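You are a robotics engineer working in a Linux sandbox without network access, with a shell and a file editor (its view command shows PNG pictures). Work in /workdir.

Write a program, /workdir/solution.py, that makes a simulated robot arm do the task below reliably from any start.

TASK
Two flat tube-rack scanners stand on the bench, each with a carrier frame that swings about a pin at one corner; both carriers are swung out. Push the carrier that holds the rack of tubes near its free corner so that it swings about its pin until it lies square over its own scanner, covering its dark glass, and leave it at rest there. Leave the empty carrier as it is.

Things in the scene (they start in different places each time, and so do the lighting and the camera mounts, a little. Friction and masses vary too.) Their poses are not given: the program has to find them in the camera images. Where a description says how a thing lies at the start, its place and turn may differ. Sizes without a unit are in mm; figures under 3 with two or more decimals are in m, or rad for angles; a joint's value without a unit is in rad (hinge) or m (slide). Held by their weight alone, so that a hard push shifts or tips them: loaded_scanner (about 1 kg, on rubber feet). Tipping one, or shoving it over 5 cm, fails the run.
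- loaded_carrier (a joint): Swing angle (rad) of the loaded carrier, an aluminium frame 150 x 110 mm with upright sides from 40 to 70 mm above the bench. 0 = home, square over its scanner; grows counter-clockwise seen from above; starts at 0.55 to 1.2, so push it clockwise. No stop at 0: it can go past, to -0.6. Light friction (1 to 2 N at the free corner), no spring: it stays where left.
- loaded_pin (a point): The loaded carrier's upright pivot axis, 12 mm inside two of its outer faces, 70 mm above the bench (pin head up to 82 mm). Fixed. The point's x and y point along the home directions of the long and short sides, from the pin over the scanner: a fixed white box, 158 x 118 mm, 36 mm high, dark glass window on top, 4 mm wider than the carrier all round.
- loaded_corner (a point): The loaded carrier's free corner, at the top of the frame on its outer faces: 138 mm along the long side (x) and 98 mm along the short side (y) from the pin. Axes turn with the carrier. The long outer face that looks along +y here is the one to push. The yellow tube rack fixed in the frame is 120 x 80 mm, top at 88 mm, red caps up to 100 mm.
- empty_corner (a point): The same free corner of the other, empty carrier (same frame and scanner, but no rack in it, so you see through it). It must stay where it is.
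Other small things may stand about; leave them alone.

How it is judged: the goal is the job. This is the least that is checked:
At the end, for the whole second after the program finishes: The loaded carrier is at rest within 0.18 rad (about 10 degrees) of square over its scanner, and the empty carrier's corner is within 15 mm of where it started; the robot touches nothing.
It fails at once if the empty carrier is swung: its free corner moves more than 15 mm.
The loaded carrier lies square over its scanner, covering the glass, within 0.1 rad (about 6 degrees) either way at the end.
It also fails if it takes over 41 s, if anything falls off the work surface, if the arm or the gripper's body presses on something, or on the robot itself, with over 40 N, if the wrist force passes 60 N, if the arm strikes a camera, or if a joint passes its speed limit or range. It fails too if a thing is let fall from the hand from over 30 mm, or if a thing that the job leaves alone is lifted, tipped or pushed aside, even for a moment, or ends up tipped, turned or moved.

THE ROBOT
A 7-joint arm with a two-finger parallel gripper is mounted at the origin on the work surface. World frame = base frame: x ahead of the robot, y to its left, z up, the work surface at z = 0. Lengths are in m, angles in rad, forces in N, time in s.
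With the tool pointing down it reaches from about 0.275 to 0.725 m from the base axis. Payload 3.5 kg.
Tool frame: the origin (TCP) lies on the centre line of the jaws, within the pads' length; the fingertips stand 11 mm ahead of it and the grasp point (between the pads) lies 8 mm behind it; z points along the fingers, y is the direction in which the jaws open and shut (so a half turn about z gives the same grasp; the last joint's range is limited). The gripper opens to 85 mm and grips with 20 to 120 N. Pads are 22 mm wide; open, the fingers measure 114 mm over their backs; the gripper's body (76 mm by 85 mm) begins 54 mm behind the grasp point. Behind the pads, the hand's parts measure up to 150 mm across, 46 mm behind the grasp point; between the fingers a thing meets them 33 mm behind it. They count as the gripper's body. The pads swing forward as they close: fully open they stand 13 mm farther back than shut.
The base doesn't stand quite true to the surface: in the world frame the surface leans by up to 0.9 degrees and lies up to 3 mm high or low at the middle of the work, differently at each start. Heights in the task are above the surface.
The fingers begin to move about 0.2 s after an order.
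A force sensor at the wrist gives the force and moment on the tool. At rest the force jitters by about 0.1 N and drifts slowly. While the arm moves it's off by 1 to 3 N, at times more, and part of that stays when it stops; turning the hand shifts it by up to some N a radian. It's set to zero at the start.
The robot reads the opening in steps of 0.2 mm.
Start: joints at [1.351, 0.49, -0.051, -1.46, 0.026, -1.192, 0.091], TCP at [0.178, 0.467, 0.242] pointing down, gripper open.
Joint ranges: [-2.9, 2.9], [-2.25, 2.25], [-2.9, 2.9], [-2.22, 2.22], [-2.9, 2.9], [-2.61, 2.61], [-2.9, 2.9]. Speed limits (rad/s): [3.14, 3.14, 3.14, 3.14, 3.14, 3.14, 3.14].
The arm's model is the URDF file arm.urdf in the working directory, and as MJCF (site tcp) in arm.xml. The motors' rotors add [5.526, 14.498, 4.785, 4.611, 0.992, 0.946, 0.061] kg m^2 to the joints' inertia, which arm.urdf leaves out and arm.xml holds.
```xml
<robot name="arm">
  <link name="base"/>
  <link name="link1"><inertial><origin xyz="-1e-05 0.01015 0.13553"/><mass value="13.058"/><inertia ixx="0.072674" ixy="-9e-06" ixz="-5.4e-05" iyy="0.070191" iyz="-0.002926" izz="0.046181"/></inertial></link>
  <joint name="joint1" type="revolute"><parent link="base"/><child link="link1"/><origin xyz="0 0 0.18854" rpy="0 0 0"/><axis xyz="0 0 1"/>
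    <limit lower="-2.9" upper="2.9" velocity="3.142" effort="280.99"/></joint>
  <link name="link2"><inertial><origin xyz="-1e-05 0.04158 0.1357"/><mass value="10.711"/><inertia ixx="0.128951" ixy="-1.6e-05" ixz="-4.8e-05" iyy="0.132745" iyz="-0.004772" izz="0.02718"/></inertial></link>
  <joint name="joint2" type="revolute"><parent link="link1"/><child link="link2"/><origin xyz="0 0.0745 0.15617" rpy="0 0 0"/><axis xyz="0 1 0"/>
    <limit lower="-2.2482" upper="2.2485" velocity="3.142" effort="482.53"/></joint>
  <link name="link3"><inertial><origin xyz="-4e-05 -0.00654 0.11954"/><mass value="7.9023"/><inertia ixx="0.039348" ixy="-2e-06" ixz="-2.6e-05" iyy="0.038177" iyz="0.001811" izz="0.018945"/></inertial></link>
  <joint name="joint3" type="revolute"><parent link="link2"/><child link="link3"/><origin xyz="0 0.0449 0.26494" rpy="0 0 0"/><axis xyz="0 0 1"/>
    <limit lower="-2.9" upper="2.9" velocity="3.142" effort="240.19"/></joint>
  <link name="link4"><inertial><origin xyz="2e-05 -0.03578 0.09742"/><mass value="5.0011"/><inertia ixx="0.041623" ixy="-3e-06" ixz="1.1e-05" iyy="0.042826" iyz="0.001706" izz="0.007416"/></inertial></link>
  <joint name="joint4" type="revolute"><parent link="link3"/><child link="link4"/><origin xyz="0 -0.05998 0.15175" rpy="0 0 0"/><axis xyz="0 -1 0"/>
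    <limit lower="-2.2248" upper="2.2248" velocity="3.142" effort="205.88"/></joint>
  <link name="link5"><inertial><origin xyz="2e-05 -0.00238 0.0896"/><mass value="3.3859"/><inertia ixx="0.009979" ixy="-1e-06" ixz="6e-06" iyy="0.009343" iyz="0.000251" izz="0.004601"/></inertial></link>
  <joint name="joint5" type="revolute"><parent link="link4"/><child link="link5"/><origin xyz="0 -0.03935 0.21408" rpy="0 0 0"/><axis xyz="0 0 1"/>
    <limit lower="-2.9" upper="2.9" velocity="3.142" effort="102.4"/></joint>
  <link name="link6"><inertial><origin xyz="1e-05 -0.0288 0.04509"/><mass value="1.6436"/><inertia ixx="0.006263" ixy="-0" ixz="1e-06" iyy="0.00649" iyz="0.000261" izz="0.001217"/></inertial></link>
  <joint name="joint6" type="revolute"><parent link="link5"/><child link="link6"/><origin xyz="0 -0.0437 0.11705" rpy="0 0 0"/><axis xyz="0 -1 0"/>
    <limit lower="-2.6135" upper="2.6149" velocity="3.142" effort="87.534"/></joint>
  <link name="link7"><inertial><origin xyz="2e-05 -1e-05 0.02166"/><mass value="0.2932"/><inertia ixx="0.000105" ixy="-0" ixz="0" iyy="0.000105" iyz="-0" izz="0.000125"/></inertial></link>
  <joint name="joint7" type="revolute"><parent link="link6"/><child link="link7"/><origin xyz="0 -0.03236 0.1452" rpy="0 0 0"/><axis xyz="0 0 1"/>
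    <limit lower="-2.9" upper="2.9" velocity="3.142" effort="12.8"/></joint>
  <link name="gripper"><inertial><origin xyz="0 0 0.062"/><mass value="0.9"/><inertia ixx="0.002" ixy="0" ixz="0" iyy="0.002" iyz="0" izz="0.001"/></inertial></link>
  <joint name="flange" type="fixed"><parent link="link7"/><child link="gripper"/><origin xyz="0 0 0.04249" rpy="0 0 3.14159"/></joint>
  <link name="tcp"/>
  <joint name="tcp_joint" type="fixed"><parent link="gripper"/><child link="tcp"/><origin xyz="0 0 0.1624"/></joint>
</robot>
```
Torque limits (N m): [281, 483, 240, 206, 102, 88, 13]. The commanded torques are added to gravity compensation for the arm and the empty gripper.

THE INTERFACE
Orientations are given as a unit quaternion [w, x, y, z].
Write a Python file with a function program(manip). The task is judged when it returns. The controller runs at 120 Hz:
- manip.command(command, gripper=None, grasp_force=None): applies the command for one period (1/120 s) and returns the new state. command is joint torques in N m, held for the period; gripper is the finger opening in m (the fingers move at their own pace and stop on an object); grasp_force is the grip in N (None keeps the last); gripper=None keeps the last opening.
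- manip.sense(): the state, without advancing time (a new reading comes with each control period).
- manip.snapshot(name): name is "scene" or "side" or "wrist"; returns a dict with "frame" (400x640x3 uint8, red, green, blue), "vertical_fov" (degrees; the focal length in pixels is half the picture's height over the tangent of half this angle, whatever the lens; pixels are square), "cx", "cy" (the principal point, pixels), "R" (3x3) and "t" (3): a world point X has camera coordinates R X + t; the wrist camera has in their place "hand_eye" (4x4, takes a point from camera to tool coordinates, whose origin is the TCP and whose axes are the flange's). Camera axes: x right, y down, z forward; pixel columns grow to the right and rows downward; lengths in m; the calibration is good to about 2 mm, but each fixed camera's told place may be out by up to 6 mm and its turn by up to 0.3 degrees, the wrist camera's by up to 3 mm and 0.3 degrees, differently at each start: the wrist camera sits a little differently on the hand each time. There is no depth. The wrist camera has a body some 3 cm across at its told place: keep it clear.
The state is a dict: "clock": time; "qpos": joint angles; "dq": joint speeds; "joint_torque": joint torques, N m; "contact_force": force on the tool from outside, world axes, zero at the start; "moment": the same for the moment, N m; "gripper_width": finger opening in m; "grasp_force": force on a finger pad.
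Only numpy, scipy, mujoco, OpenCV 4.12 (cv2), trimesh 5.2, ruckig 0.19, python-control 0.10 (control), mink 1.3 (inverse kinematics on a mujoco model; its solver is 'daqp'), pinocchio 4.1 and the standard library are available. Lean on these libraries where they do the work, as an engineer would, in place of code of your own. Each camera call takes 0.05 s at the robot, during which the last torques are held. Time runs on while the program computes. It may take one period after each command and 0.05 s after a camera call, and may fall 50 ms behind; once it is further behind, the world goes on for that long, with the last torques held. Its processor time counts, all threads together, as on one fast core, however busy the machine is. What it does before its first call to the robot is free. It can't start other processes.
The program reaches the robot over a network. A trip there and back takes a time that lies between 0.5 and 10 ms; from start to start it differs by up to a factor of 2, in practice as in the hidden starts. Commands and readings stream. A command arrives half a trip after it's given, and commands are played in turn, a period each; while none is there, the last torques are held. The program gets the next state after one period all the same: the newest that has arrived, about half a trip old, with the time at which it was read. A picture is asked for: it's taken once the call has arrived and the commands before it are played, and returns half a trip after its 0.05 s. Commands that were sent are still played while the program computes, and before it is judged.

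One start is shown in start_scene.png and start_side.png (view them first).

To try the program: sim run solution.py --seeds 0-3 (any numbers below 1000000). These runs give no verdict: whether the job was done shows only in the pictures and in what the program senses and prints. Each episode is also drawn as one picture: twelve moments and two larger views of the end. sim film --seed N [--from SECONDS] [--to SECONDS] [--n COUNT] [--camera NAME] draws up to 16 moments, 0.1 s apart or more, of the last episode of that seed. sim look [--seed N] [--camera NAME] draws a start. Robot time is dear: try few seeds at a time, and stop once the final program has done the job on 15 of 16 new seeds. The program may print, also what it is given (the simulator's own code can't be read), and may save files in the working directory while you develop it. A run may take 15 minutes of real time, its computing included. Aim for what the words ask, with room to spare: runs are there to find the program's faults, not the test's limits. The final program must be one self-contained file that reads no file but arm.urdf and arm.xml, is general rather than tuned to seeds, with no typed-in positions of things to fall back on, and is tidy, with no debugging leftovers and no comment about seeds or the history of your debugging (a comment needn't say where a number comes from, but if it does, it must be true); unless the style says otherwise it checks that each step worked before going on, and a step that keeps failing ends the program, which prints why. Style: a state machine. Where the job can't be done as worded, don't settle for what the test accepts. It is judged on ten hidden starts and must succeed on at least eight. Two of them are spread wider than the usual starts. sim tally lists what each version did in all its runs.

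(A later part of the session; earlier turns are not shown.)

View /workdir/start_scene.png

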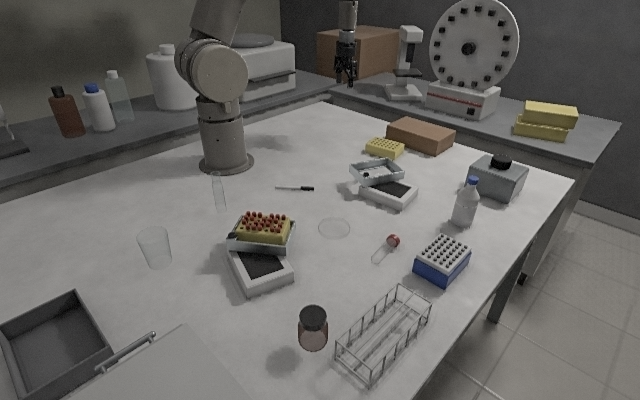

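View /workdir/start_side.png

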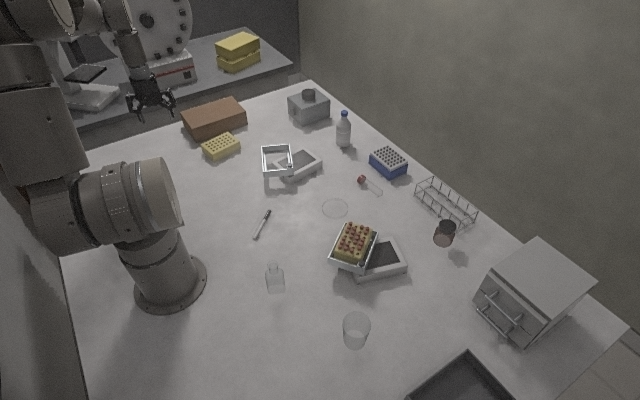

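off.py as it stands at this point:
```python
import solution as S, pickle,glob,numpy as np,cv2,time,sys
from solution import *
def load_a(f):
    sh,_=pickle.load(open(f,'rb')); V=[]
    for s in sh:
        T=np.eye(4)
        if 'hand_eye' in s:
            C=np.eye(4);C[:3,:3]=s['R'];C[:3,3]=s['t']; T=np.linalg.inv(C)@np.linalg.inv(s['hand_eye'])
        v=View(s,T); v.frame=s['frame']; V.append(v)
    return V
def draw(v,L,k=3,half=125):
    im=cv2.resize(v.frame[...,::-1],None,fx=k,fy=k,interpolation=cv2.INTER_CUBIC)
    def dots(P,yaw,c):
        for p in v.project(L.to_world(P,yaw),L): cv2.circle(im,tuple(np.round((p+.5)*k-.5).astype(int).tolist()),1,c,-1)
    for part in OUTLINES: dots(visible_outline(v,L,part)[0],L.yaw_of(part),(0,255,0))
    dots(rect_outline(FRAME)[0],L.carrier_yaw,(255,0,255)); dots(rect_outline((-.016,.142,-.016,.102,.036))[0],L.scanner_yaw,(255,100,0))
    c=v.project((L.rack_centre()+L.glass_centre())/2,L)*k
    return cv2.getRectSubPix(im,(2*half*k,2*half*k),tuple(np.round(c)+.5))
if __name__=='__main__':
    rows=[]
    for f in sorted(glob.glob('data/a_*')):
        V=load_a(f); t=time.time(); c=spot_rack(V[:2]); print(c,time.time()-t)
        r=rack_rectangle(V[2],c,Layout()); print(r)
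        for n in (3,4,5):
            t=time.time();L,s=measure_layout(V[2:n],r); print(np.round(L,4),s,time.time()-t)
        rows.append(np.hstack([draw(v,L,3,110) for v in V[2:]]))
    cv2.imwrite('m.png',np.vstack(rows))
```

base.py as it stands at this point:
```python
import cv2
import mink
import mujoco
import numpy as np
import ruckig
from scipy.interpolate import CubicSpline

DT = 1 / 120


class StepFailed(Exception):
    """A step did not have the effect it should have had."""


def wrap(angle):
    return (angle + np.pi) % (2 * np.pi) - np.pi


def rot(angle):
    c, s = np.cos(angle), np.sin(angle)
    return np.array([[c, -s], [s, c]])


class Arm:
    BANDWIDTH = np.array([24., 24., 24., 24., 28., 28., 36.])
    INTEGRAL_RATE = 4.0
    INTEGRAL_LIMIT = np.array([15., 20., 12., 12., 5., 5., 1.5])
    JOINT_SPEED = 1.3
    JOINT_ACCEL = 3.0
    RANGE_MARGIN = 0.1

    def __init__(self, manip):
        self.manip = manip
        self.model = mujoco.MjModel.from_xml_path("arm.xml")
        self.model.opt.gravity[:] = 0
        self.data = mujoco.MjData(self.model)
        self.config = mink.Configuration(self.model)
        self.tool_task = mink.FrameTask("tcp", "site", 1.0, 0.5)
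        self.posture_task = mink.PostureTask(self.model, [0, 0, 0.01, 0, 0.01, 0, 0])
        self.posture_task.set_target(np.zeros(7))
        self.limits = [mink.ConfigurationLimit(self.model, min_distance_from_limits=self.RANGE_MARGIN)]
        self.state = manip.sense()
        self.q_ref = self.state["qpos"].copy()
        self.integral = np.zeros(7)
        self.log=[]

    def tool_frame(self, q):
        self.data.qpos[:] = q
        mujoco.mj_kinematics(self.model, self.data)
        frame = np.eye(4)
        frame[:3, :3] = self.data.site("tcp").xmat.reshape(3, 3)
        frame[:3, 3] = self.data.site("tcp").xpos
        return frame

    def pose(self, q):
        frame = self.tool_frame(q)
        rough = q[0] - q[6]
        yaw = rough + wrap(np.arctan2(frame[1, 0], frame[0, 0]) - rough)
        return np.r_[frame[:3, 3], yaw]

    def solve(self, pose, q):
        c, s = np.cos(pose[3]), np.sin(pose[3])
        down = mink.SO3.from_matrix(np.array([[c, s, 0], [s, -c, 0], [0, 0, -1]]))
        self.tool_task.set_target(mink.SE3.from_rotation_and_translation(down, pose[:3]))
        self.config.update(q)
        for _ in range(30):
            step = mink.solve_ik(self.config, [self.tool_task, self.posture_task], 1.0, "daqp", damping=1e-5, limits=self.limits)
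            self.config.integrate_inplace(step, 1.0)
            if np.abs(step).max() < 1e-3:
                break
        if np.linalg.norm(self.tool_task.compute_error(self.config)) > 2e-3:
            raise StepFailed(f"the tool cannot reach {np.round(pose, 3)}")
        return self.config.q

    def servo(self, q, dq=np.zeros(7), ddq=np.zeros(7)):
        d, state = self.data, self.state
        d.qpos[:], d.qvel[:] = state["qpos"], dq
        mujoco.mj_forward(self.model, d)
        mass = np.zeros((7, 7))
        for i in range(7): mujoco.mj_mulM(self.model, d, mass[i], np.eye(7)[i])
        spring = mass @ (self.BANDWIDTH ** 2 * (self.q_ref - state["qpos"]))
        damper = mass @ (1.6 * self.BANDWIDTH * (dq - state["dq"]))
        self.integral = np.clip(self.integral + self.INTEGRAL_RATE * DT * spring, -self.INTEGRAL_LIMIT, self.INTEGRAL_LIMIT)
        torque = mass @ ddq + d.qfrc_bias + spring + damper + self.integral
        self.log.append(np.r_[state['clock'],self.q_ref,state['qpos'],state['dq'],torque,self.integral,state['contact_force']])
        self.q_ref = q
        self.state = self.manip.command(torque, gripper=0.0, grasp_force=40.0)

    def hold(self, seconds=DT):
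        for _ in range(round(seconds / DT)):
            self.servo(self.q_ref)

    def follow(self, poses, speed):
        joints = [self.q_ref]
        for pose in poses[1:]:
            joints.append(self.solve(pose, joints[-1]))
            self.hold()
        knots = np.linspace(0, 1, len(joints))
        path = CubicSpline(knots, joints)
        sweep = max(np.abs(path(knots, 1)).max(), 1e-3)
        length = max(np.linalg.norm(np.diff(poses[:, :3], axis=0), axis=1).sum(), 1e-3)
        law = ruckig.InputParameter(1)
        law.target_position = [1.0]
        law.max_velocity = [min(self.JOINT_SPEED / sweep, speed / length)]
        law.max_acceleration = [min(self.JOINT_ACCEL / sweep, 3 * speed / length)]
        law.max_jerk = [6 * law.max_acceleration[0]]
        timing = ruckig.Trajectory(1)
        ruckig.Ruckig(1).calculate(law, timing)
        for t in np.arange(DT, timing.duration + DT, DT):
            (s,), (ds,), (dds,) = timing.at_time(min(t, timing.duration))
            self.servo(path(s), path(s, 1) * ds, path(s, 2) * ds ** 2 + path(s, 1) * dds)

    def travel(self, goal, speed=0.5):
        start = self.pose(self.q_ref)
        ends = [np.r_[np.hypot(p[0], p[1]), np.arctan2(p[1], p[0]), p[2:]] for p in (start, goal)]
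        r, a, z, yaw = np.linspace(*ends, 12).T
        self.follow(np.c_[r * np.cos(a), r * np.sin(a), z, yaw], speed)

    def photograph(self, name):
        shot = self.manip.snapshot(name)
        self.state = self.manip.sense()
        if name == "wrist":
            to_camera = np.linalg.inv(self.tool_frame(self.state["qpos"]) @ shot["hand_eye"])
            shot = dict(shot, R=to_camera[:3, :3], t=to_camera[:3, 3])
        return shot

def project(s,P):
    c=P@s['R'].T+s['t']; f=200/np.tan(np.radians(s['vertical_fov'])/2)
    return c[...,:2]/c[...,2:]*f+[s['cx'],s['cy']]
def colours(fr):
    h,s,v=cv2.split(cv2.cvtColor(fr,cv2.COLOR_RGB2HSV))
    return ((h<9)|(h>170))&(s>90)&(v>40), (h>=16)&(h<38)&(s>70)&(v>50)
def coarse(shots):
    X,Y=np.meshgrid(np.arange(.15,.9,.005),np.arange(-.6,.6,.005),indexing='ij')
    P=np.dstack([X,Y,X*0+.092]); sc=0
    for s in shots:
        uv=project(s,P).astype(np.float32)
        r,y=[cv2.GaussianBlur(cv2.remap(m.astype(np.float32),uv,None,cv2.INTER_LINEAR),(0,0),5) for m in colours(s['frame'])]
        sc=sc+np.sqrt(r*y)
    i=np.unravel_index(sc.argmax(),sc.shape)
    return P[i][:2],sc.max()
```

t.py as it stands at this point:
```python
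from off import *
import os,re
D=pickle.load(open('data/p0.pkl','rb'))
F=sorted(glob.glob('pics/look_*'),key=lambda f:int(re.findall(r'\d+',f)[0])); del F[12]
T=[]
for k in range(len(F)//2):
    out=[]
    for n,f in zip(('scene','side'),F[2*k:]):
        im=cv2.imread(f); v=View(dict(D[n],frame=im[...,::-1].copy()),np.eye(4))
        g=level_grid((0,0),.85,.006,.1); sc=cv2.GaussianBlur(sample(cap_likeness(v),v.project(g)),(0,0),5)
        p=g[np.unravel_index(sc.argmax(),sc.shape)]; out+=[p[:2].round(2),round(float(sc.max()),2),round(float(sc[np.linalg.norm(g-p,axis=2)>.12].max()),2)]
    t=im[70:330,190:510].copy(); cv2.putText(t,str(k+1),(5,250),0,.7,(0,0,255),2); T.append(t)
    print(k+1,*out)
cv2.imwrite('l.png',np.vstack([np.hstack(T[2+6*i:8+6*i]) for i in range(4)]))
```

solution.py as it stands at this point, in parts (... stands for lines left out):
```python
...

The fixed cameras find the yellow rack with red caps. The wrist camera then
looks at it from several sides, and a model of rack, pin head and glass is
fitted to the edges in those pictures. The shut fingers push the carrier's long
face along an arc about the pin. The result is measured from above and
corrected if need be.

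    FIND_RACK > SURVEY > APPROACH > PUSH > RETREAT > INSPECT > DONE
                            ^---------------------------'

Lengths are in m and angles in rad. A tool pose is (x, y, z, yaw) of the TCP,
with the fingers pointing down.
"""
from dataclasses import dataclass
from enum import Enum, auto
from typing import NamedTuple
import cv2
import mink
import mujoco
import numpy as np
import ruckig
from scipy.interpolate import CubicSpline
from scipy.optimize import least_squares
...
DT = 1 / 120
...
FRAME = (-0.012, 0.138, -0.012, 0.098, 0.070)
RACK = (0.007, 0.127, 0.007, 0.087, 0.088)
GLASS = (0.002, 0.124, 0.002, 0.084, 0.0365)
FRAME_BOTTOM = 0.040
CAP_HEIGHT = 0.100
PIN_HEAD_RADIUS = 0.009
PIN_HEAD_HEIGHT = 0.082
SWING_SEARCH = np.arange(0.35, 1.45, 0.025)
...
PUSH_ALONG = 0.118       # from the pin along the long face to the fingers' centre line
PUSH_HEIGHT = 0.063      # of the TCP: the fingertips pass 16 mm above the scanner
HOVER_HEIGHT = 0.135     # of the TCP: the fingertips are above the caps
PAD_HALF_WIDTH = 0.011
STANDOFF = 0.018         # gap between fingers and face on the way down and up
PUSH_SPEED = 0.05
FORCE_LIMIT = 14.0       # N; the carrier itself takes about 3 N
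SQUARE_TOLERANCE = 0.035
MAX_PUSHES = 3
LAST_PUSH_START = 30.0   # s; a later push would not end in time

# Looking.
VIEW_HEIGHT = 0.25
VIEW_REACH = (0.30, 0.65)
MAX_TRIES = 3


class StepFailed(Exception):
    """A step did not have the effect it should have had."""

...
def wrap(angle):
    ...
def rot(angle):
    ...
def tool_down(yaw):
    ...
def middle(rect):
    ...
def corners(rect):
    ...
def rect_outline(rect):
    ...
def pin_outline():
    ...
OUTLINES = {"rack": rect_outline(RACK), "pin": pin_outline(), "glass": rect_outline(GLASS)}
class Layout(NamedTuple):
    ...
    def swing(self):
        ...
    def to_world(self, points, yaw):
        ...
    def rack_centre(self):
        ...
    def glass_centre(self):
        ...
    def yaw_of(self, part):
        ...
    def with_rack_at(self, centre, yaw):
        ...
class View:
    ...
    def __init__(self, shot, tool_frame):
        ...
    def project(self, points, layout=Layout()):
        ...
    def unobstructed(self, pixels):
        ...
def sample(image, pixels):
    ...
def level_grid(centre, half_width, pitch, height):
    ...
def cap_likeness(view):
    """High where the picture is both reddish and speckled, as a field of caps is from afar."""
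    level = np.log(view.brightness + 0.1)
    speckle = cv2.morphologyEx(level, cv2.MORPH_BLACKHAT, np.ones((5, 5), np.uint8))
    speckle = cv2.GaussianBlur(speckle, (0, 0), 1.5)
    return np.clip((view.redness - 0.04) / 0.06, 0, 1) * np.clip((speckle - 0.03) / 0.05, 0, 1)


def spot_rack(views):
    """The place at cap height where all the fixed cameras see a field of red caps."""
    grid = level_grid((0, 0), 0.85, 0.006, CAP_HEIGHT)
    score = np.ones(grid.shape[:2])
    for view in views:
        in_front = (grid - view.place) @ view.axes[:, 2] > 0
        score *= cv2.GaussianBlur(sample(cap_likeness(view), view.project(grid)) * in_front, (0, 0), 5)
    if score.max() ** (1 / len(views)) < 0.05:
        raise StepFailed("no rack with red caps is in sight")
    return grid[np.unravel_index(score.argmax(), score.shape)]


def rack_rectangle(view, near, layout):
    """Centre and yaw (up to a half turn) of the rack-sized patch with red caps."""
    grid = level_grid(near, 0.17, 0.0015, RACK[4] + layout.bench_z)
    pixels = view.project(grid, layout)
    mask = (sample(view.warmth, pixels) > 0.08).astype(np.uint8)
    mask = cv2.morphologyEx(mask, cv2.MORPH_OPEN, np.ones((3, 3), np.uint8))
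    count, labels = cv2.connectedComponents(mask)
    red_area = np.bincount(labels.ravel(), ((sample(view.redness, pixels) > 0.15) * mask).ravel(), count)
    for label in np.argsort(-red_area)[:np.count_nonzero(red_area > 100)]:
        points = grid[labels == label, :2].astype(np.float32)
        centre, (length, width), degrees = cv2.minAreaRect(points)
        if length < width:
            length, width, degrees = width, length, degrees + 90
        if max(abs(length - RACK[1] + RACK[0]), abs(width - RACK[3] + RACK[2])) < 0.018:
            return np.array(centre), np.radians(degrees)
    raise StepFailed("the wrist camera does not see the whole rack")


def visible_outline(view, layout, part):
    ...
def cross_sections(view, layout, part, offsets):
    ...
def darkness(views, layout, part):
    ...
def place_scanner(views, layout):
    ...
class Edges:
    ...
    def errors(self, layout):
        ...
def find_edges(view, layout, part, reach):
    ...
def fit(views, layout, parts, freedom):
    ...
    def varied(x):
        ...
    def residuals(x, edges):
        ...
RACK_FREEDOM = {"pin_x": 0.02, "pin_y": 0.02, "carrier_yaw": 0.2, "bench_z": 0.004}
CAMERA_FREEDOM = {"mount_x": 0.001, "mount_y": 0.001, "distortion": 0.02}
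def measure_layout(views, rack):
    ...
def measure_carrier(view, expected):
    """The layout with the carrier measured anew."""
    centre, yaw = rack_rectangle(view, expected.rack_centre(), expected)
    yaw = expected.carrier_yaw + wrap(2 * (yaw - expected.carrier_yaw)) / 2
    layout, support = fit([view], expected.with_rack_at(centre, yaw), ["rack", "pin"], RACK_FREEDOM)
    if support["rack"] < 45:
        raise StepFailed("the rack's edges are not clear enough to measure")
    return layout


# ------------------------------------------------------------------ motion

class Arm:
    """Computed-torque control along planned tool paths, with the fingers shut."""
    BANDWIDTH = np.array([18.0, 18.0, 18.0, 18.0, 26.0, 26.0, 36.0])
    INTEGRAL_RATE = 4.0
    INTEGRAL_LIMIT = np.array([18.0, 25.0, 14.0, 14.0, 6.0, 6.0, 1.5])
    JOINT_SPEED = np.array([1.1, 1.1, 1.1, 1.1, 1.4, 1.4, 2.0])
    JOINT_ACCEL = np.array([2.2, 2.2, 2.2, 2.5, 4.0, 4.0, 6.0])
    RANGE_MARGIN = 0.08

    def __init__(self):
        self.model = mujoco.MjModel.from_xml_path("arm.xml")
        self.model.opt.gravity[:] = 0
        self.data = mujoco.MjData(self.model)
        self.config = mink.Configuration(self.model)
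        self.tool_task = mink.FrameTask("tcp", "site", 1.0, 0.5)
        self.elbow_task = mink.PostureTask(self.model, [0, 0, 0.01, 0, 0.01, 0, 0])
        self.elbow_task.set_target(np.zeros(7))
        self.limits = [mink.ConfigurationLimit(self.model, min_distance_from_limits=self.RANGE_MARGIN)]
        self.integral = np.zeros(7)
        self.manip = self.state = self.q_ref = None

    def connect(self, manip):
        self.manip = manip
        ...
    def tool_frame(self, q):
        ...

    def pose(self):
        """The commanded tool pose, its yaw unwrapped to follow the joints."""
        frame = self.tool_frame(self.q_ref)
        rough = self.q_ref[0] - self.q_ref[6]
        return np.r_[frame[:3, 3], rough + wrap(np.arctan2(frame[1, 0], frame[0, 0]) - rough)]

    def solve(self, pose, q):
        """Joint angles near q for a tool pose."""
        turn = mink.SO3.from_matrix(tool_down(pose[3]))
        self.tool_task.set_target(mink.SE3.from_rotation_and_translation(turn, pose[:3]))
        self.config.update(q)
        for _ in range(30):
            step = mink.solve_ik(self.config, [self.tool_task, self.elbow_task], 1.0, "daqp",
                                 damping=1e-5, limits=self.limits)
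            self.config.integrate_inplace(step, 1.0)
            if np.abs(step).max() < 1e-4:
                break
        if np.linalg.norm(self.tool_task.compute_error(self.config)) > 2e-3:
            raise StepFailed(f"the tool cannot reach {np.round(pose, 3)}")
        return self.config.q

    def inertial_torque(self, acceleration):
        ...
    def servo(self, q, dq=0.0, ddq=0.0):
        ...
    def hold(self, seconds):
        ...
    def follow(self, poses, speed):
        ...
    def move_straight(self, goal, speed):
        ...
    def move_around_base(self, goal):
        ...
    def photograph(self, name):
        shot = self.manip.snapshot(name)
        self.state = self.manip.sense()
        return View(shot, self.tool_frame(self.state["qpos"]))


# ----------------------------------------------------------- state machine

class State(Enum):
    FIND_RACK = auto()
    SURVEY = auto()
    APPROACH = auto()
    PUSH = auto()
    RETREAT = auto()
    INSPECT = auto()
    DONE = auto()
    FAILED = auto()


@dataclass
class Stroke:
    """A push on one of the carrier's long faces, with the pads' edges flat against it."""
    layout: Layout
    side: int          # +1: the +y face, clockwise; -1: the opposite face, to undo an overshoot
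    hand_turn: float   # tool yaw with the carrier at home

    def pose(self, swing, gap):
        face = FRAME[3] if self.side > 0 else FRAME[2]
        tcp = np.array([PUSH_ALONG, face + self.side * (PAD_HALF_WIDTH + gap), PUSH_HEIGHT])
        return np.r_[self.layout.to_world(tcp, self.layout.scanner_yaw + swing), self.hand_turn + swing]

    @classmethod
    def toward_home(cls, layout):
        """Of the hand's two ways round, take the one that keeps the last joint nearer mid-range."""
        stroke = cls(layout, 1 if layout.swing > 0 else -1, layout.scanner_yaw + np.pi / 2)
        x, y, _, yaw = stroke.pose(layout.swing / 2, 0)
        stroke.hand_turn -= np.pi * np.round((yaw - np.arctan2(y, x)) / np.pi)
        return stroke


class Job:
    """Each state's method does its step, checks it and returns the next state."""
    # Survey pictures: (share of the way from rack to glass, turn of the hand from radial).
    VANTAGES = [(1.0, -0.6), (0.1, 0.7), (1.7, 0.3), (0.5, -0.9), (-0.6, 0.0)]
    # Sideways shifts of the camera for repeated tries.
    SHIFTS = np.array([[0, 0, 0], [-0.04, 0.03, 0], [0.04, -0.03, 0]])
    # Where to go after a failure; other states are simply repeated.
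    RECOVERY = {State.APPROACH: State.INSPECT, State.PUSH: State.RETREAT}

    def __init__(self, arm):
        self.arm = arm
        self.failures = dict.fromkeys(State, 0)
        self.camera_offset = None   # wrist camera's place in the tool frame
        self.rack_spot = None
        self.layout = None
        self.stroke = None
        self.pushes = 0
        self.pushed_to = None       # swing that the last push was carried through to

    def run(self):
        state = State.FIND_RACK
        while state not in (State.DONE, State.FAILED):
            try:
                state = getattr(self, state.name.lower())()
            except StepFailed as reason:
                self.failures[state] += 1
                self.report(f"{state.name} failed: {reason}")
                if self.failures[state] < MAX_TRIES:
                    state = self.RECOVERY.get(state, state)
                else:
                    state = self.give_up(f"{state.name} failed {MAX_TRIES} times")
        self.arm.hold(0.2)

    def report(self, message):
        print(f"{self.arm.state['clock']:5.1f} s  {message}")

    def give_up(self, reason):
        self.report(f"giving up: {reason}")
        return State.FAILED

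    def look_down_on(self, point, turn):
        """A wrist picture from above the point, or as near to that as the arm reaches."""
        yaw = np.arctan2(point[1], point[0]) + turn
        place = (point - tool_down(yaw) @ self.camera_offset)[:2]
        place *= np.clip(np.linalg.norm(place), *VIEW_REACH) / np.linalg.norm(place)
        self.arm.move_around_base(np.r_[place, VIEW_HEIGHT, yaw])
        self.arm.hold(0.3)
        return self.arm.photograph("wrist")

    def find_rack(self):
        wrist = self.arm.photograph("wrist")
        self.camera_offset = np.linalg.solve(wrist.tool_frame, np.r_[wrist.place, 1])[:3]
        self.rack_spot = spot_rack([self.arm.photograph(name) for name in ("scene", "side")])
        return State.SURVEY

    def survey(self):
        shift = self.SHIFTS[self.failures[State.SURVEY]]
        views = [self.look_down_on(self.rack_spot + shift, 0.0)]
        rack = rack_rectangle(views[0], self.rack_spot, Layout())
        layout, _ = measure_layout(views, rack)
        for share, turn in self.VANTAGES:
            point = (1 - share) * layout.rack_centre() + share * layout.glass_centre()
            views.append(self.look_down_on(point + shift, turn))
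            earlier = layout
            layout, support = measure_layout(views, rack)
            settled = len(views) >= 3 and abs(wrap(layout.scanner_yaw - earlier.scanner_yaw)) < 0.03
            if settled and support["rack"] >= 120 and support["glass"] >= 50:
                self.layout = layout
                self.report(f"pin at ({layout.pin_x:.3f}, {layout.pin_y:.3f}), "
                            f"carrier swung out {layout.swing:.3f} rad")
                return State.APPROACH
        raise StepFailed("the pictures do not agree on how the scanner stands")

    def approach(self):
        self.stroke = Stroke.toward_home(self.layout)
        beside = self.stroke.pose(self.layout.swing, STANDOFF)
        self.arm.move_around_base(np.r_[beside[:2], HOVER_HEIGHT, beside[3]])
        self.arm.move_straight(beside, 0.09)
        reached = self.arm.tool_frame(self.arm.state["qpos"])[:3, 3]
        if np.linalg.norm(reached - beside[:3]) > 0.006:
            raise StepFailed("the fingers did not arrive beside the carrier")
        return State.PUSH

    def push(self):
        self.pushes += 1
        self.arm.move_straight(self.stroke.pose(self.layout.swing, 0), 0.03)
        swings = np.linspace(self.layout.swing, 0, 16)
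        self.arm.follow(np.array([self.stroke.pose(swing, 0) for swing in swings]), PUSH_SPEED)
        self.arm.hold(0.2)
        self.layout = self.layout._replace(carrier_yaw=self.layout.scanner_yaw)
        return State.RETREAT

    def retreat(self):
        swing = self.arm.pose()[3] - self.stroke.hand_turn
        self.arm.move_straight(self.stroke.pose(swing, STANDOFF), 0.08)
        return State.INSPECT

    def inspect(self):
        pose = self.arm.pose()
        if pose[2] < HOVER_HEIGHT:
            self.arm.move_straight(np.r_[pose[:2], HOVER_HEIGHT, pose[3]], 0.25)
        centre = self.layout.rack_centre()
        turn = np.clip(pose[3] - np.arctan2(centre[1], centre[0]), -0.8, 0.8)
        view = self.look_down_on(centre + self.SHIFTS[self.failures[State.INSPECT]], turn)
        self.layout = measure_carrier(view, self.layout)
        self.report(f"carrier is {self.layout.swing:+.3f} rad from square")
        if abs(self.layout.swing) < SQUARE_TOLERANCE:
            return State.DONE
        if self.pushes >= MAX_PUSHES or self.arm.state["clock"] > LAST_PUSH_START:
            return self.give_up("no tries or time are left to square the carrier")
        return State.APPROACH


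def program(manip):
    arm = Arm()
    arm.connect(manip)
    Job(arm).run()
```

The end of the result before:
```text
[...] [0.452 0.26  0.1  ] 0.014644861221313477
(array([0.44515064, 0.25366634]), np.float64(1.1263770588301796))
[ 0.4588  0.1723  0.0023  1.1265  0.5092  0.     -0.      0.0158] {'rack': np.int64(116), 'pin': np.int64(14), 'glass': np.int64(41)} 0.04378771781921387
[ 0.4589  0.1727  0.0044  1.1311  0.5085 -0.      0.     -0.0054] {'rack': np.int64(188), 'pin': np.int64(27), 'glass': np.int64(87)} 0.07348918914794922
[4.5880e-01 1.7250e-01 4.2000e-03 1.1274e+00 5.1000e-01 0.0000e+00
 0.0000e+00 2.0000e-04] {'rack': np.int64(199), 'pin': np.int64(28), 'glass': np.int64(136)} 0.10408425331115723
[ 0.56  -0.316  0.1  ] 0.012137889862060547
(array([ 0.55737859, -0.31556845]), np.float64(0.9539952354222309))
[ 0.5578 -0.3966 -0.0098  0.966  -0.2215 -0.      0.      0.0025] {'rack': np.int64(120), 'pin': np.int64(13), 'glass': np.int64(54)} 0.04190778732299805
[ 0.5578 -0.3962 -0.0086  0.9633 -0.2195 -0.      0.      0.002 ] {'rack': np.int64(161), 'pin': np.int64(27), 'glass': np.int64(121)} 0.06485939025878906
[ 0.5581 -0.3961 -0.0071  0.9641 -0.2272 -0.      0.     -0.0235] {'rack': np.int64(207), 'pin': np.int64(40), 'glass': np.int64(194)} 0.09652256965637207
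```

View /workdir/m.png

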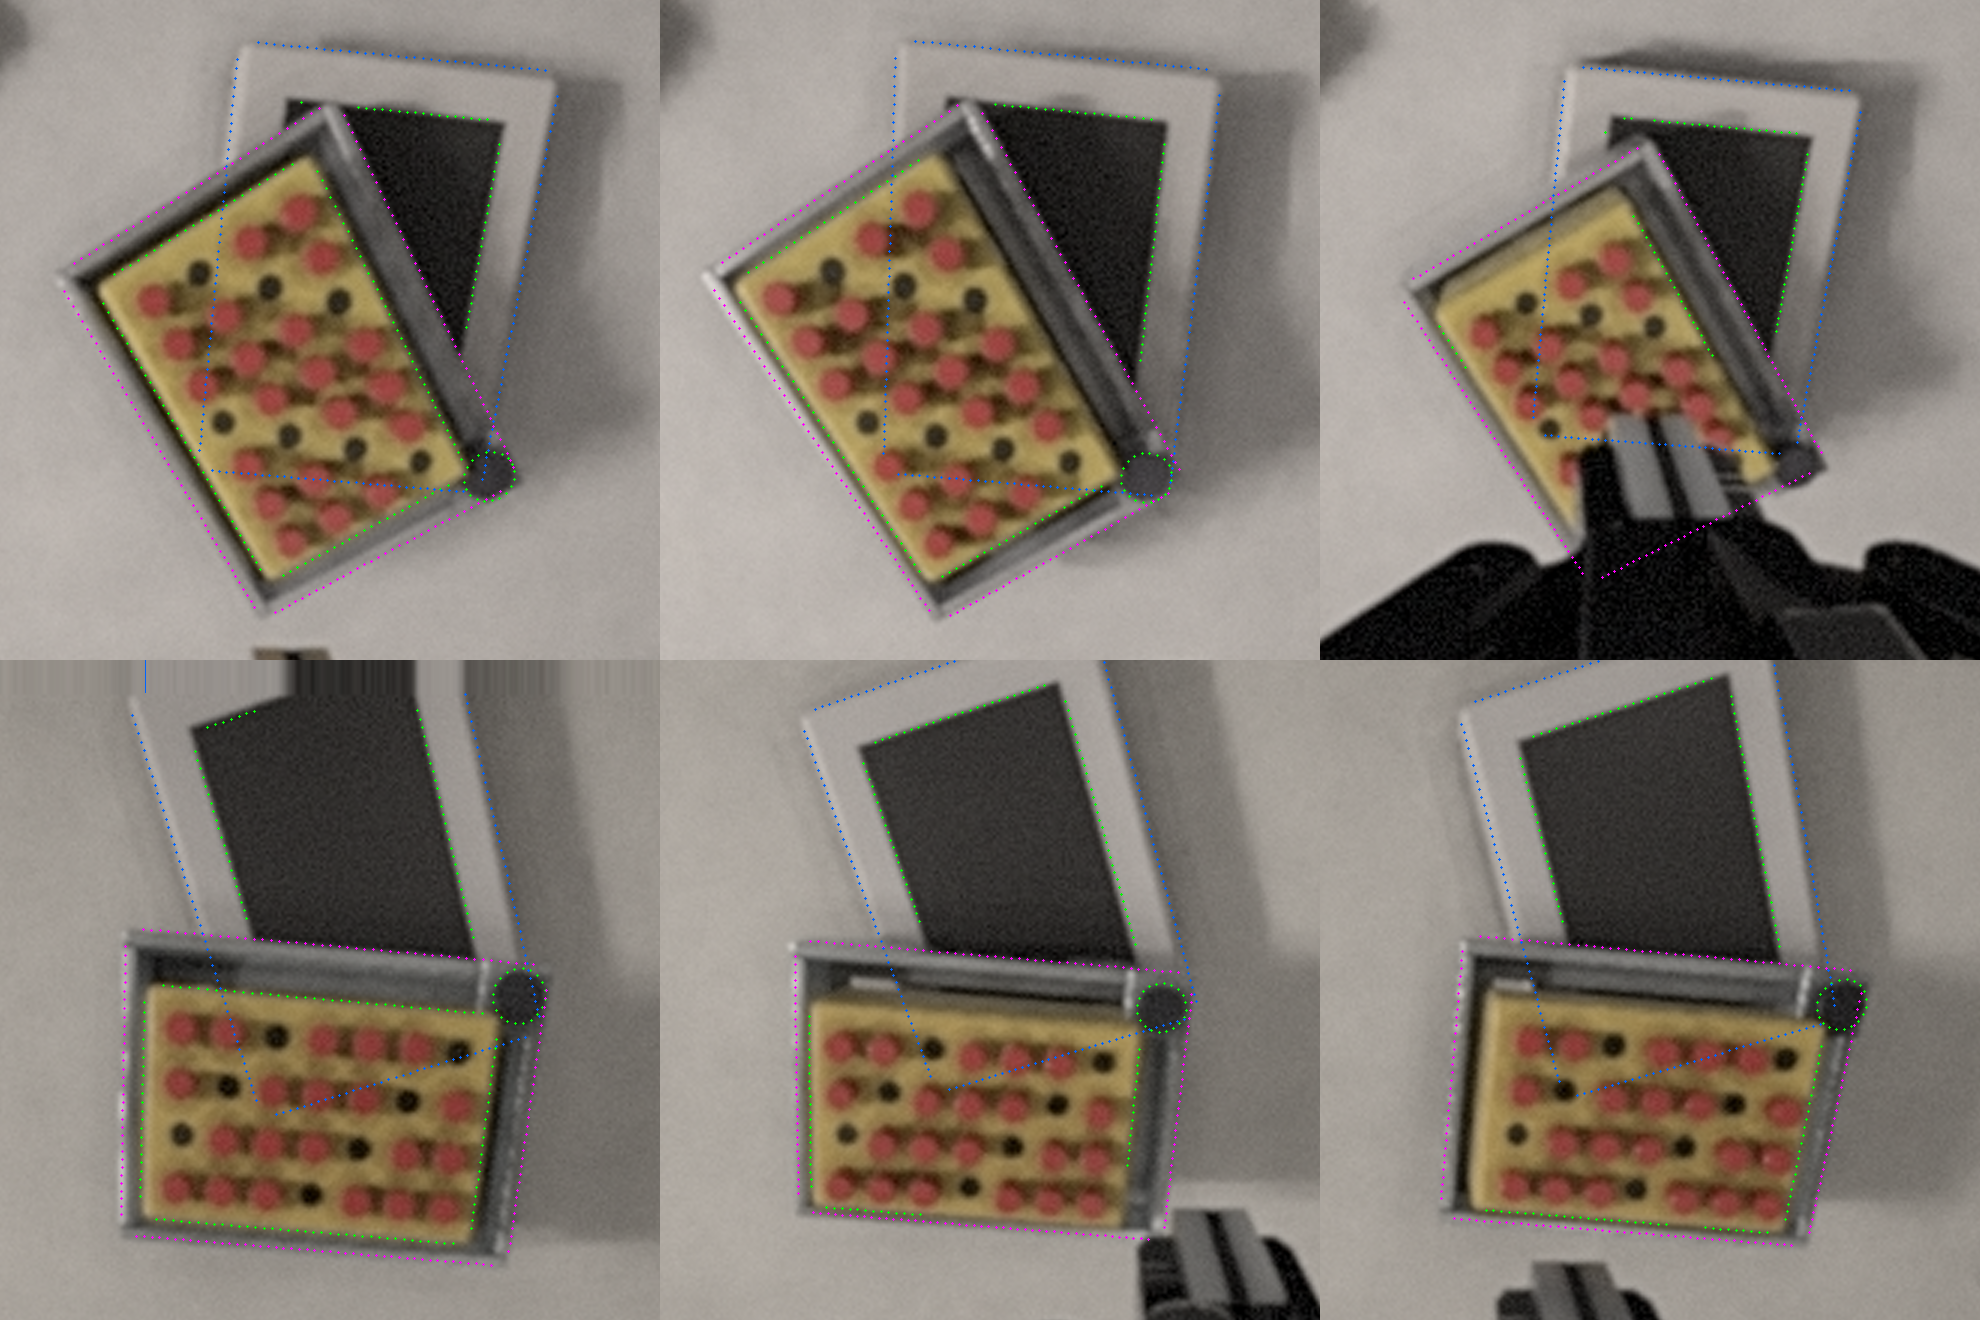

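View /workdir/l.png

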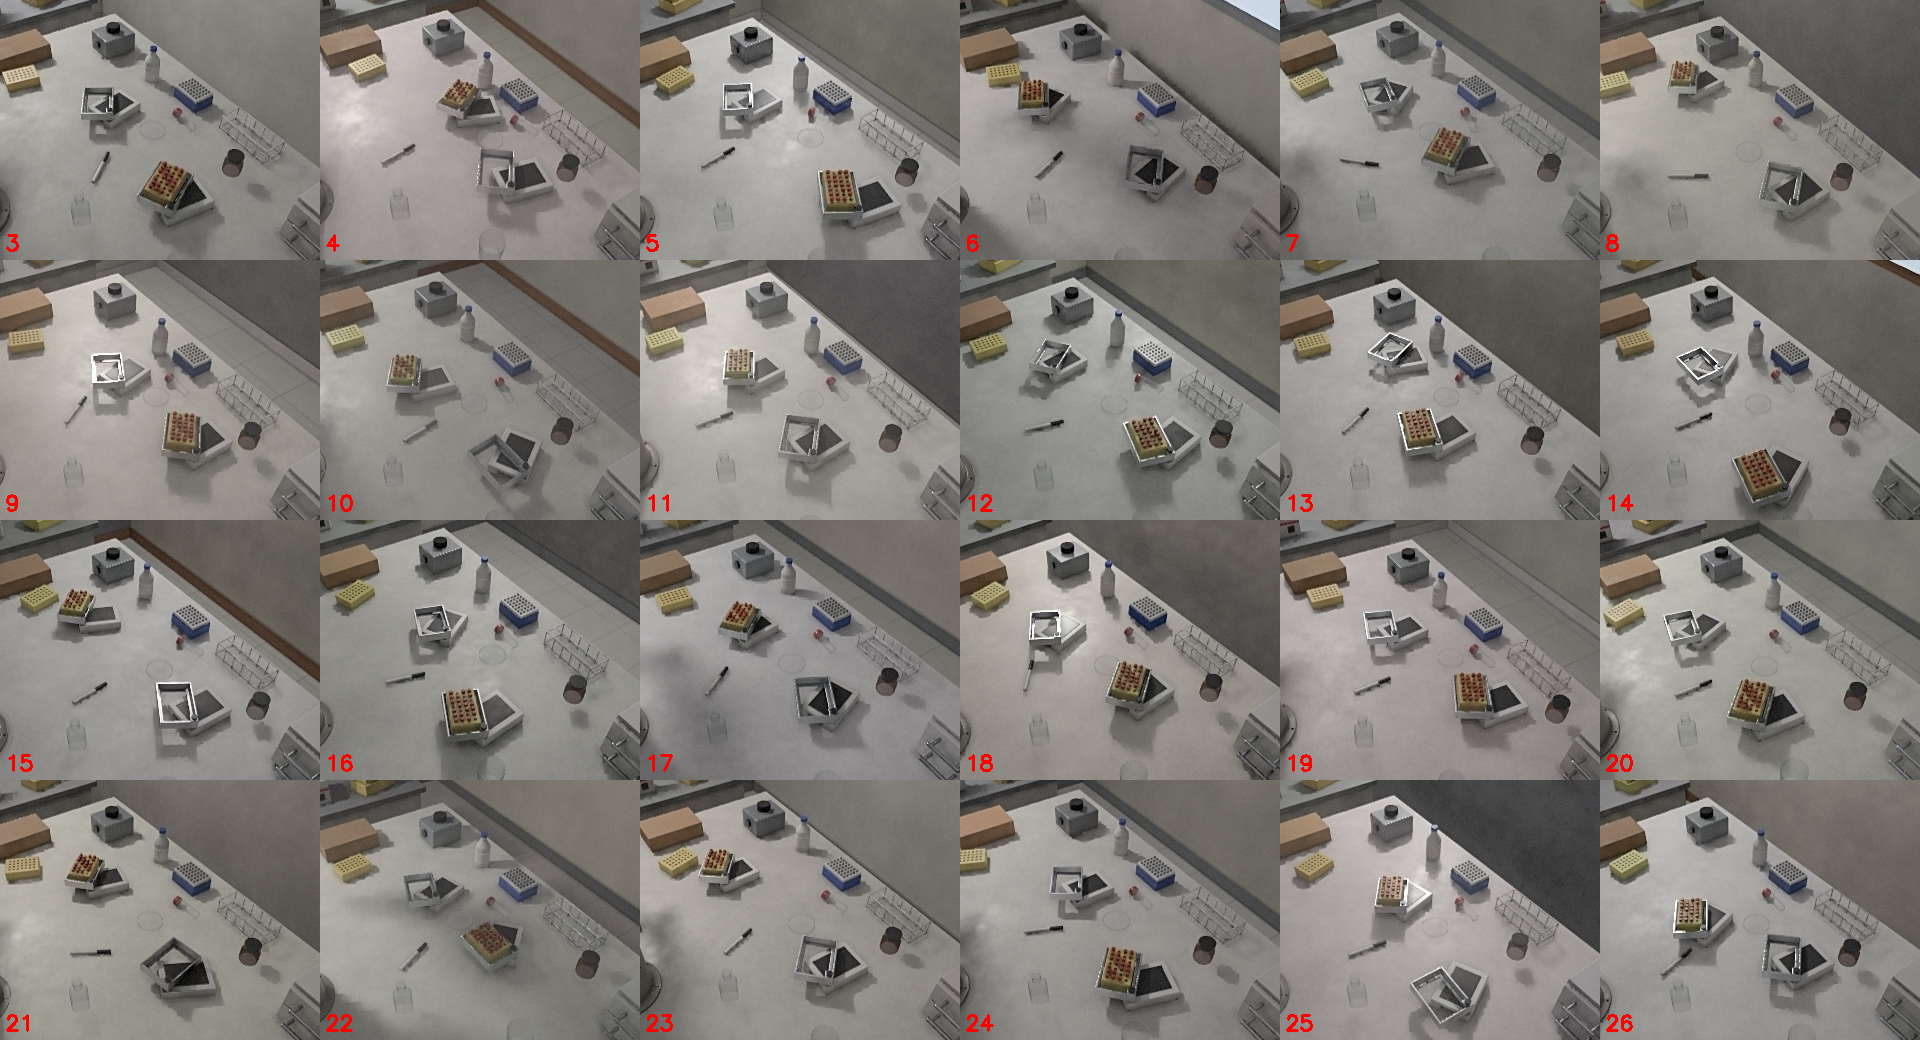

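```bash
cd /workdir; python - <<'E'
s=open('solution.py').read()
def rep(a,b):
    global s
    assert s.count(a)==1,a
    s=s.replace(a,b)
a=s.index("def spot_rack"); b=s.index("def rack_rectangle")
s=s[:a]+'''def spot_rack(views, ruled_out):
    """The place at cap height where the fixed cameras best agree on a field of red caps."""
    grid = level_grid((0, 0), 0.85, 0.006, CAP_HEIGHT)
    score = np.ones(grid.shape[:2])
    for view in views:
        in_front = (grid - view.place) @ view.axes[:, 2] > 0
        caps = sample(cap_likeness(view), view.project(grid)) * in_front
        score *= cv2.GaussianBlur(caps, (0, 0), 5) + 0.05   # glare may blind one camera
    score[np.linalg.norm(grid[..., :2], axis=2) > 0.85] = 0
    for place in ruled_out:
        score[np.linalg.norm(grid - place, axis=2) < 0.08] = 0
    if score.max() ** (1 / len(views)) < 0.08:
        raise StepFailed("no rack with red caps is in sight")
    return grid[np.unravel_index(score.argmax(), score.shape)]


'''+s[b:]
rep("(view.redness - 0.04) / 0.06","(view.redness - 0.025) / 0.045")
rep('''        turn = mink.SO3.from_matrix(tool_down(pose[3]))
''','''        turn = self.lean(pose[:3]) @ mink.SO3.from_matrix(tool_down(pose[3]))
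''')
rep('''    def solve(self''','''    def lean(self, point):
        """The slight outward lean of the tool that keeps the elbow bent at the edge of reach."""
        radius = np.hypot(point[0], point[1])
        rise = point[2] + self.WRIST_TO_TCP - self.SHOULDER_HEIGHT
        excess = radius - np.sqrt(self.WRIST_REACH ** 2 - rise ** 2)
        angle = min(0.01 * np.logaddexp(0, excess / 0.01) / self.WRIST_TO_TCP, self.MAX_LEAN)
        return mink.SO3.exp(angle * np.array([point[1], -point[0], 0]) / radius)

    def solve(self''')
rep('''    RANGE_MARGIN = 0.08
''','''    RANGE_MARGIN = 0.08
    SHOULDER_HEIGHT = 0.345
    WRIST_REACH = 0.72
    WRIST_TO_TCP = 0.35
    MAX_LEAN = 0.25
''')
rep('''    def __init__(self):
        self.model''','''    def __init__(self, manip):
        self.model''')
rep('''        self.manip = self.state = self.q_ref = None

    def connect(self, manip):
''','')
rep('''    arm = Arm()
    arm.connect(manip)
    Job(arm).run()''','''    Job(Arm(manip)).run()''')
rep('''    FIND_RACK > SURVEY > APPROACH > PUSH > RETREAT > INSPECT > DONE
                            ^---------------------------'
''','''    SPOT_RACK > CONFIRM_RACK > SURVEY > APPROACH > PUSH > RETREAT > INSPECT > DONE
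                                           ^---------------------------'
''')
s=s[:s.index("class State(Enum)")]+'''class State(Enum):
    SPOT_RACK = auto()
    CONFIRM_RACK = auto()
    SURVEY = auto()
    APPROACH = auto()
    PUSH = auto()
    RETREAT = auto()
    INSPECT = auto()
    DONE = auto()
    FAILED = auto()


class Stroke:
    """A push toward home, with the pads' edges flat against one of the carrier's long faces.

    That is the +y face, or the opposite one if the carrier has gone past home.
    """

    def __init__(self, layout, trim):
        self.layout = layout
        self.home_yaw = layout.scanner_yaw + trim
        self.side, self.face = (1, FRAME[3]) if layout.swing > 0 else (-1, FRAME[2])
        # Of the hand's two ways round, take the one that keeps the last joint nearer mid-range.
        self.hand_yaw = self.home_yaw + np.pi / 2
        x, y, _, yaw = self.pose(layout.swing / 2)
        self.hand_yaw -= np.pi * np.round((yaw - np.arctan2(y, x)) / np.pi)

    def pose(self, swing, gap=0.0):
        tcp = np.array([PUSH_ALONG, self.face + self.side * (PAD_HALF_WIDTH + gap), PUSH_HEIGHT])
        return np.r_[self.layout.to_world(tcp, self.home_yaw + swing), self.hand_yaw + swing]


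class Job:
    """Each state's method does its step, checks it and returns the next state."""
    # Survey pictures: (share of the way from rack to glass, turn of the hand from radial).
    VANTAGES = [(1.0, -0.6), (0.1, 0.7), (1.7, 0.3), (0.5, -0.9), (-0.6, 0.0)]
    # Sideways shifts of the camera for repeated tries.
    SHIFTS = np.array([[0, 0, 0], [-0.04, 0.03, 0], [0.02, -0.04, 0]])
    # Where to go after a failure; other states are simply repeated.
    RECOVERY = {State.CONFIRM_RACK: State.SPOT_RACK,
                State.APPROACH: State.RETREAT,
                State.PUSH: State.RETREAT}

    def __init__(self, arm):
        self.arm = arm
        self.failures = dict.fromkeys(State, 0)
        self.camera_offset = None   # the wrist camera's place in the tool frame
        self.spots = []             # places where the rack was sought, the newest last
        self.first_view = None
        self.rack = None
        self.layout = None
        self.stroke = None
        self.touching = False       # the fingers may be on the carrier
        self.stroke_done = False    # the last push ran to its end
        self.pushes = 0
        self.trim = 0.0             # added to a stroke's angles to cancel the last one's miss

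    def run(self):
        state = State.SPOT_RACK
        while state not in (State.DONE, State.FAILED):
            try:
                state = getattr(self, state.name.lower())()
            except StepFailed as reason:
                self.failures[state] += 1
                self.report(f"{state.name} failed: {reason}")
                if self.failures[state] < MAX_TRIES:
                    state = self.RECOVERY.get(state, state)
                else:
                    state = self.give_up(f"{state.name} failed {MAX_TRIES} times")
        self.arm.hold(0.2)

    def report(self, message):
        print(f"{self.arm.state['clock']:5.1f} s  {message}")

    def give_up(self, reason):
        self.report(f"giving up: {reason}")
        return State.FAILED

    def look_down_on(self, point, turn):
        """A wrist picture from above the point, or as near to that as the arm reaches."""
        yaw = np.arctan2(point[1], point[0]) + turn
        place = (point - tool_down(yaw) @ self.camera_offset)[:2]
        place *= np.clip(np.linalg.norm(place), *VIEW_REACH) / np.linalg.norm(place)
        self.arm.move_around_base(np.r_[place, VIEW_HEIGHT, yaw])
        self.arm.hold(0.3)
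        return self.arm.photograph("wrist")

    def spot_rack(self):
        wrist = self.arm.photograph("wrist")
        self.camera_offset = np.linalg.solve(wrist.tool_frame, np.r_[wrist.place, 1])[:3]
        views = [self.arm.photograph(name) for name in ("scene", "side")]
        self.spots.append(likeliest_rack_spot(views, self.spots))
        return State.CONFIRM_RACK

    def confirm_rack(self):
        self.first_view = self.look_down_on(self.spots[-1], 0.0)
        self.rack = rack_rectangle(self.first_view, self.spots[-1], Layout())
        return State.SURVEY

    def survey(self):
        views = [self.first_view]
        layout, _ = measure_layout(views, self.rack)
        for share, turn in self.VANTAGES:
            point = (1 - share) * layout.rack_centre() + share * layout.glass_centre()
            views.append(self.look_down_on(point + self.SHIFTS[self.failures[State.SURVEY]], turn))
            earlier = layout
            layout, support = measure_layout(views, self.rack)
            settled = len(views) >= 3 and abs(wrap(layout.scanner_yaw - earlier.scanner_yaw)) < 0.03
            if settled and support["rack"] >= 120 and support["glass"] >= 50:
                self.layout = layout
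                self.report(f"pin at ({layout.pin_x:.3f}, {layout.pin_y:.3f}), "
                            f"carrier swung out {layout.swing:.3f} rad")
                return State.APPROACH
        raise StepFailed("the pictures do not agree on how the scanner stands")

    def approach(self):
        self.stroke = Stroke(self.layout, self.trim)
        self.stroke_done = False
        beside = self.stroke.pose(self.layout.swing, STANDOFF)
        self.arm.move_around_base(np.r_[beside[:2], HOVER_HEIGHT, beside[3]])
        self.arm.move_straight(beside, 0.09)
        return State.PUSH

    def push(self):
        self.pushes += 1
        self.touching = True
        self.arm.move_straight(self.stroke.pose(self.layout.swing), 0.03)
        arc = [self.stroke.pose(swing) for swing in np.linspace(self.layout.swing, 0, 16)]
        self.arm.follow(np.array(arc), PUSH_SPEED)
        self.arm.hold(0.2)
        self.stroke_done = True
        return State.RETREAT

    def retreat(self):
        if self.touching:
            swing = self.arm.pose()[3] - self.stroke.hand_yaw
            self.layout = self.layout._replace(carrier_yaw=self.layout.scanner_yaw + swing)
            self.arm.move_straight(self.stroke.pose(swing, STANDOFF), 0.08)
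            self.touching = False
        x, y, z, yaw = self.arm.pose()
        self.arm.move_straight(np.array([x, y, max(z, HOVER_HEIGHT), yaw]), 0.25)
        return State.INSPECT

    def inspect(self):
        centre = self.layout.rack_centre()
        turn = np.clip(self.arm.pose()[3] - np.arctan2(centre[1], centre[0]), -0.8, 0.8)
        view = self.look_down_on(centre + self.SHIFTS[self.failures[State.INSPECT]], turn)
        self.layout = measure_carrier(view, self.layout)
        swing = self.layout.swing
        self.report(f"carrier is {swing:+.3f} rad from square")
        if abs(swing) < SQUARE_TOLERANCE:
            return State.DONE
        if self.pushes >= MAX_TRIES or self.arm.state["clock"] > LAST_PUSH_START:
            return self.give_up("no tries or time are left to square the carrier")
        if self.stroke_done and abs(self.trim - swing) < MAX_TRIM:
            self.trim -= swing
        return State.APPROACH


def program(manip):
    Job(Arm(manip)).run()
'''
rep("def spot_rack(views","def likeliest_rack_spot(views")
rep("MAX_PUSHES = 3\n","MAX_TRIM = 0.15\n")
rep('''not clear enough to measure")
    return layout
''','''not clear enough to measure")
    if np.hypot(layout.pin_x - expected.pin_x, layout.pin_y - expected.pin_y) > 0.008:
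        raise StepFailed("the pin is not where it was: the scanner may have shifted")
    return expected._replace(carrier_yaw=layout.carrier_yaw)
''')
rep("VIEW_REACH = (0.30, 0.65)","VIEW_REACH = (0.30, 0.67)")
open('solution.py','w').write(s)
E
cat > t.py <<'E'
from off import *
import os,re
D=pickle.load(open('data/p0.pkl','rb'))
F=sorted(glob.glob('pics/look_*'),key=lambda f:int(re.findall(r'\d+',f)[0])); del F[12]
for k in range(len(F)//2):
    V=[View(dict(D[n],frame=cv2.imread(f)[...,::-1].copy()),np.eye(4)) for n,f in zip(('scene','side'),F[2*k:])]
    g=level_grid((0,0),.85,.006,.1); M=[cv2.GaussianBlur(sample(cap_likeness(v),v.project(g)),(0,0),5) for v in V]
    sc=np.sqrt((M[0]+.05)*(M[1]+.05)); p=likeliest_rack_spot(V,[])
    print(k+1,p[:2].round(2),sc.max().round(2),sc[np.linalg.norm(g-p,axis=2)>.13].max().round(2))
# kinematic check
class M:
    def sense(s): return dict(clock=0,qpos=np.array([1.351, 0.49, -0.051, -1.46, 0.026, -1.192, 0.091]),contact_force=np.zeros(3))
class K(Arm):
    def servo(s,q,dq=0.,ddq=0.): s.q_ref=q; s.L.append(np.r_[q,dq+0*q,ddq+0*q])
rng=np.random.default_rng(0); W=[]
for i in range(80):
    y=rng.uniform(-.6,.6); L=Layout(rng.uniform(.38,.67),rng.uniform(-.42,.3),0,y+rng.uniform(.55,1.2),y)
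    a=K(M()); a.L=[]; j=Job(a); j.camera_offset=np.array([.0717,-.0195,-.13]); a.photograph=lambda n:0; j.layout=L
    try:
        j.look_down_on(L.rack_centre(),0);j.look_down_on(L.glass_centre(),-.6);j.look_down_on(L.rack_centre(),.7); j.approach(); j.push(); j.retreat(); j.look_down_on(j.layout.rack_centre(),-.8)
        W.append(np.r_[np.abs(a.L).max(0),len(a.L)/120])
    except StepFailed as e: print(np.round(L[:5],2),e)
print(np.max(W,0).round(2))
E
python t.py
cat > mk.sh <<'E'
cat solution.py > rec.py
cat >> rec.py <<'X'

_program=program
def program(manip):
    import pickle
    class R:
        shots=[];log=[]
        def sense(s): return manip.sense()
        def snapshot(s,n):
            x=manip.snapshot(n); s.shots.append((x,manip.sense())); return x
        def command(s,t,**k):
            x=manip.command(t,**k); s.log.append(np.r_[x['clock'],arm.q_ref,x['qpos'],x['dq'],t,arm.integral,x['contact_force'],job.touching]); return x
    r=R(); arm=Arm(r); job=Job(arm); job.run()
    print(np.round(job.layout,4))
    pickle.dump((r.shots,np.array(r.log)),open('data/b_%.3f_%.3f.pkl'%tuple(job.spots[0][:2]),'wb'))
X
E
sh mk.sh
```

```text
1 [ 0.6  -0.24] 0.72 0.19
2 [0.56 0.15] 0.78 0.4
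3 [ 0.49 -0.25] 0.8 0.44
4 [0.66 0.1 ] 0.71 0.15
5 [ 0.55 -0.32] 0.75 0.34
6 [0.46 0.25] 0.65 0.26
7 [ 0.57 -0.14] 0.73 0.14
8 [0.57 0.34] 0.58 0.16
9 [ 0.58 -0.26] 0.64 0.18
10 [0.44 0.16] 0.55 0.13
11 [0.51 0.16] 0.37 0.2
12 [ 0.57 -0.27] 0.68 0.31
13 [ 0.48 -0.16] 0.65 0.24
14 [ 0.42 -0.32] 0.77 0.2
15 [0.51 0.3 ] 0.73 0.23
16 [ 0.43 -0.25] 0.7 0.24
17 [0.54 0.17] 0.71 0.25
18 [ 0.56 -0.2 ] 0.67 0.22
19 [ 0.59 -0.25] 0.71 0.34
20 [ 0.46 -0.23] 0.75 0.35
21 [0.51 0.26] 0.8 0.42
22 [ 0.56 -0.19] 0.48 0.14
23 [0.52 0.3 ] 0.74 0.21
24 [ 0.46 -0.26] 0.74 0.22
25 [0.55 0.1 ] 0.6 0.24
26 [0.43 0.05] 0.56 0.34
[ 0.64  0.25  0.    0.77 -0.02] the tool cannot reach [0.752 0.366 0.063 1.606]
[0.67 0.26 0.   0.99 0.14] the tool cannot reach [ 0.731  0.411  0.063 -1.144]
[ 0.63  0.29  0.    0.59 -0.58] the tool cannot reach [0.734 0.409 0.063 1.692]
[ 0.66  0.22  0.    0.66 -0.42] the tool cannot reach [0.762 0.347 0.063 1.728]
[0.66 0.25 0.   1.24 0.2 ] the tool cannot reach [ 0.752  0.377  0.063 -1.369]
[ 0.6   0.28  0.    0.34 -0.59] the tool cannot reach [0.771 0.324 0.063 0.993]
[ 0.66  0.16  0.    0.48 -0.38] the tool cannot reach [0.806 0.223 0.063 1.248]
[ 1.35  1.37  0.22  2.15  0.27  1.56  2.08  0.8   0.74  0.54  0.97  0.36
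  0.77  2.    3.79  3.35  5.36  8.05  2.5   7.16  6.55 21.49]
```

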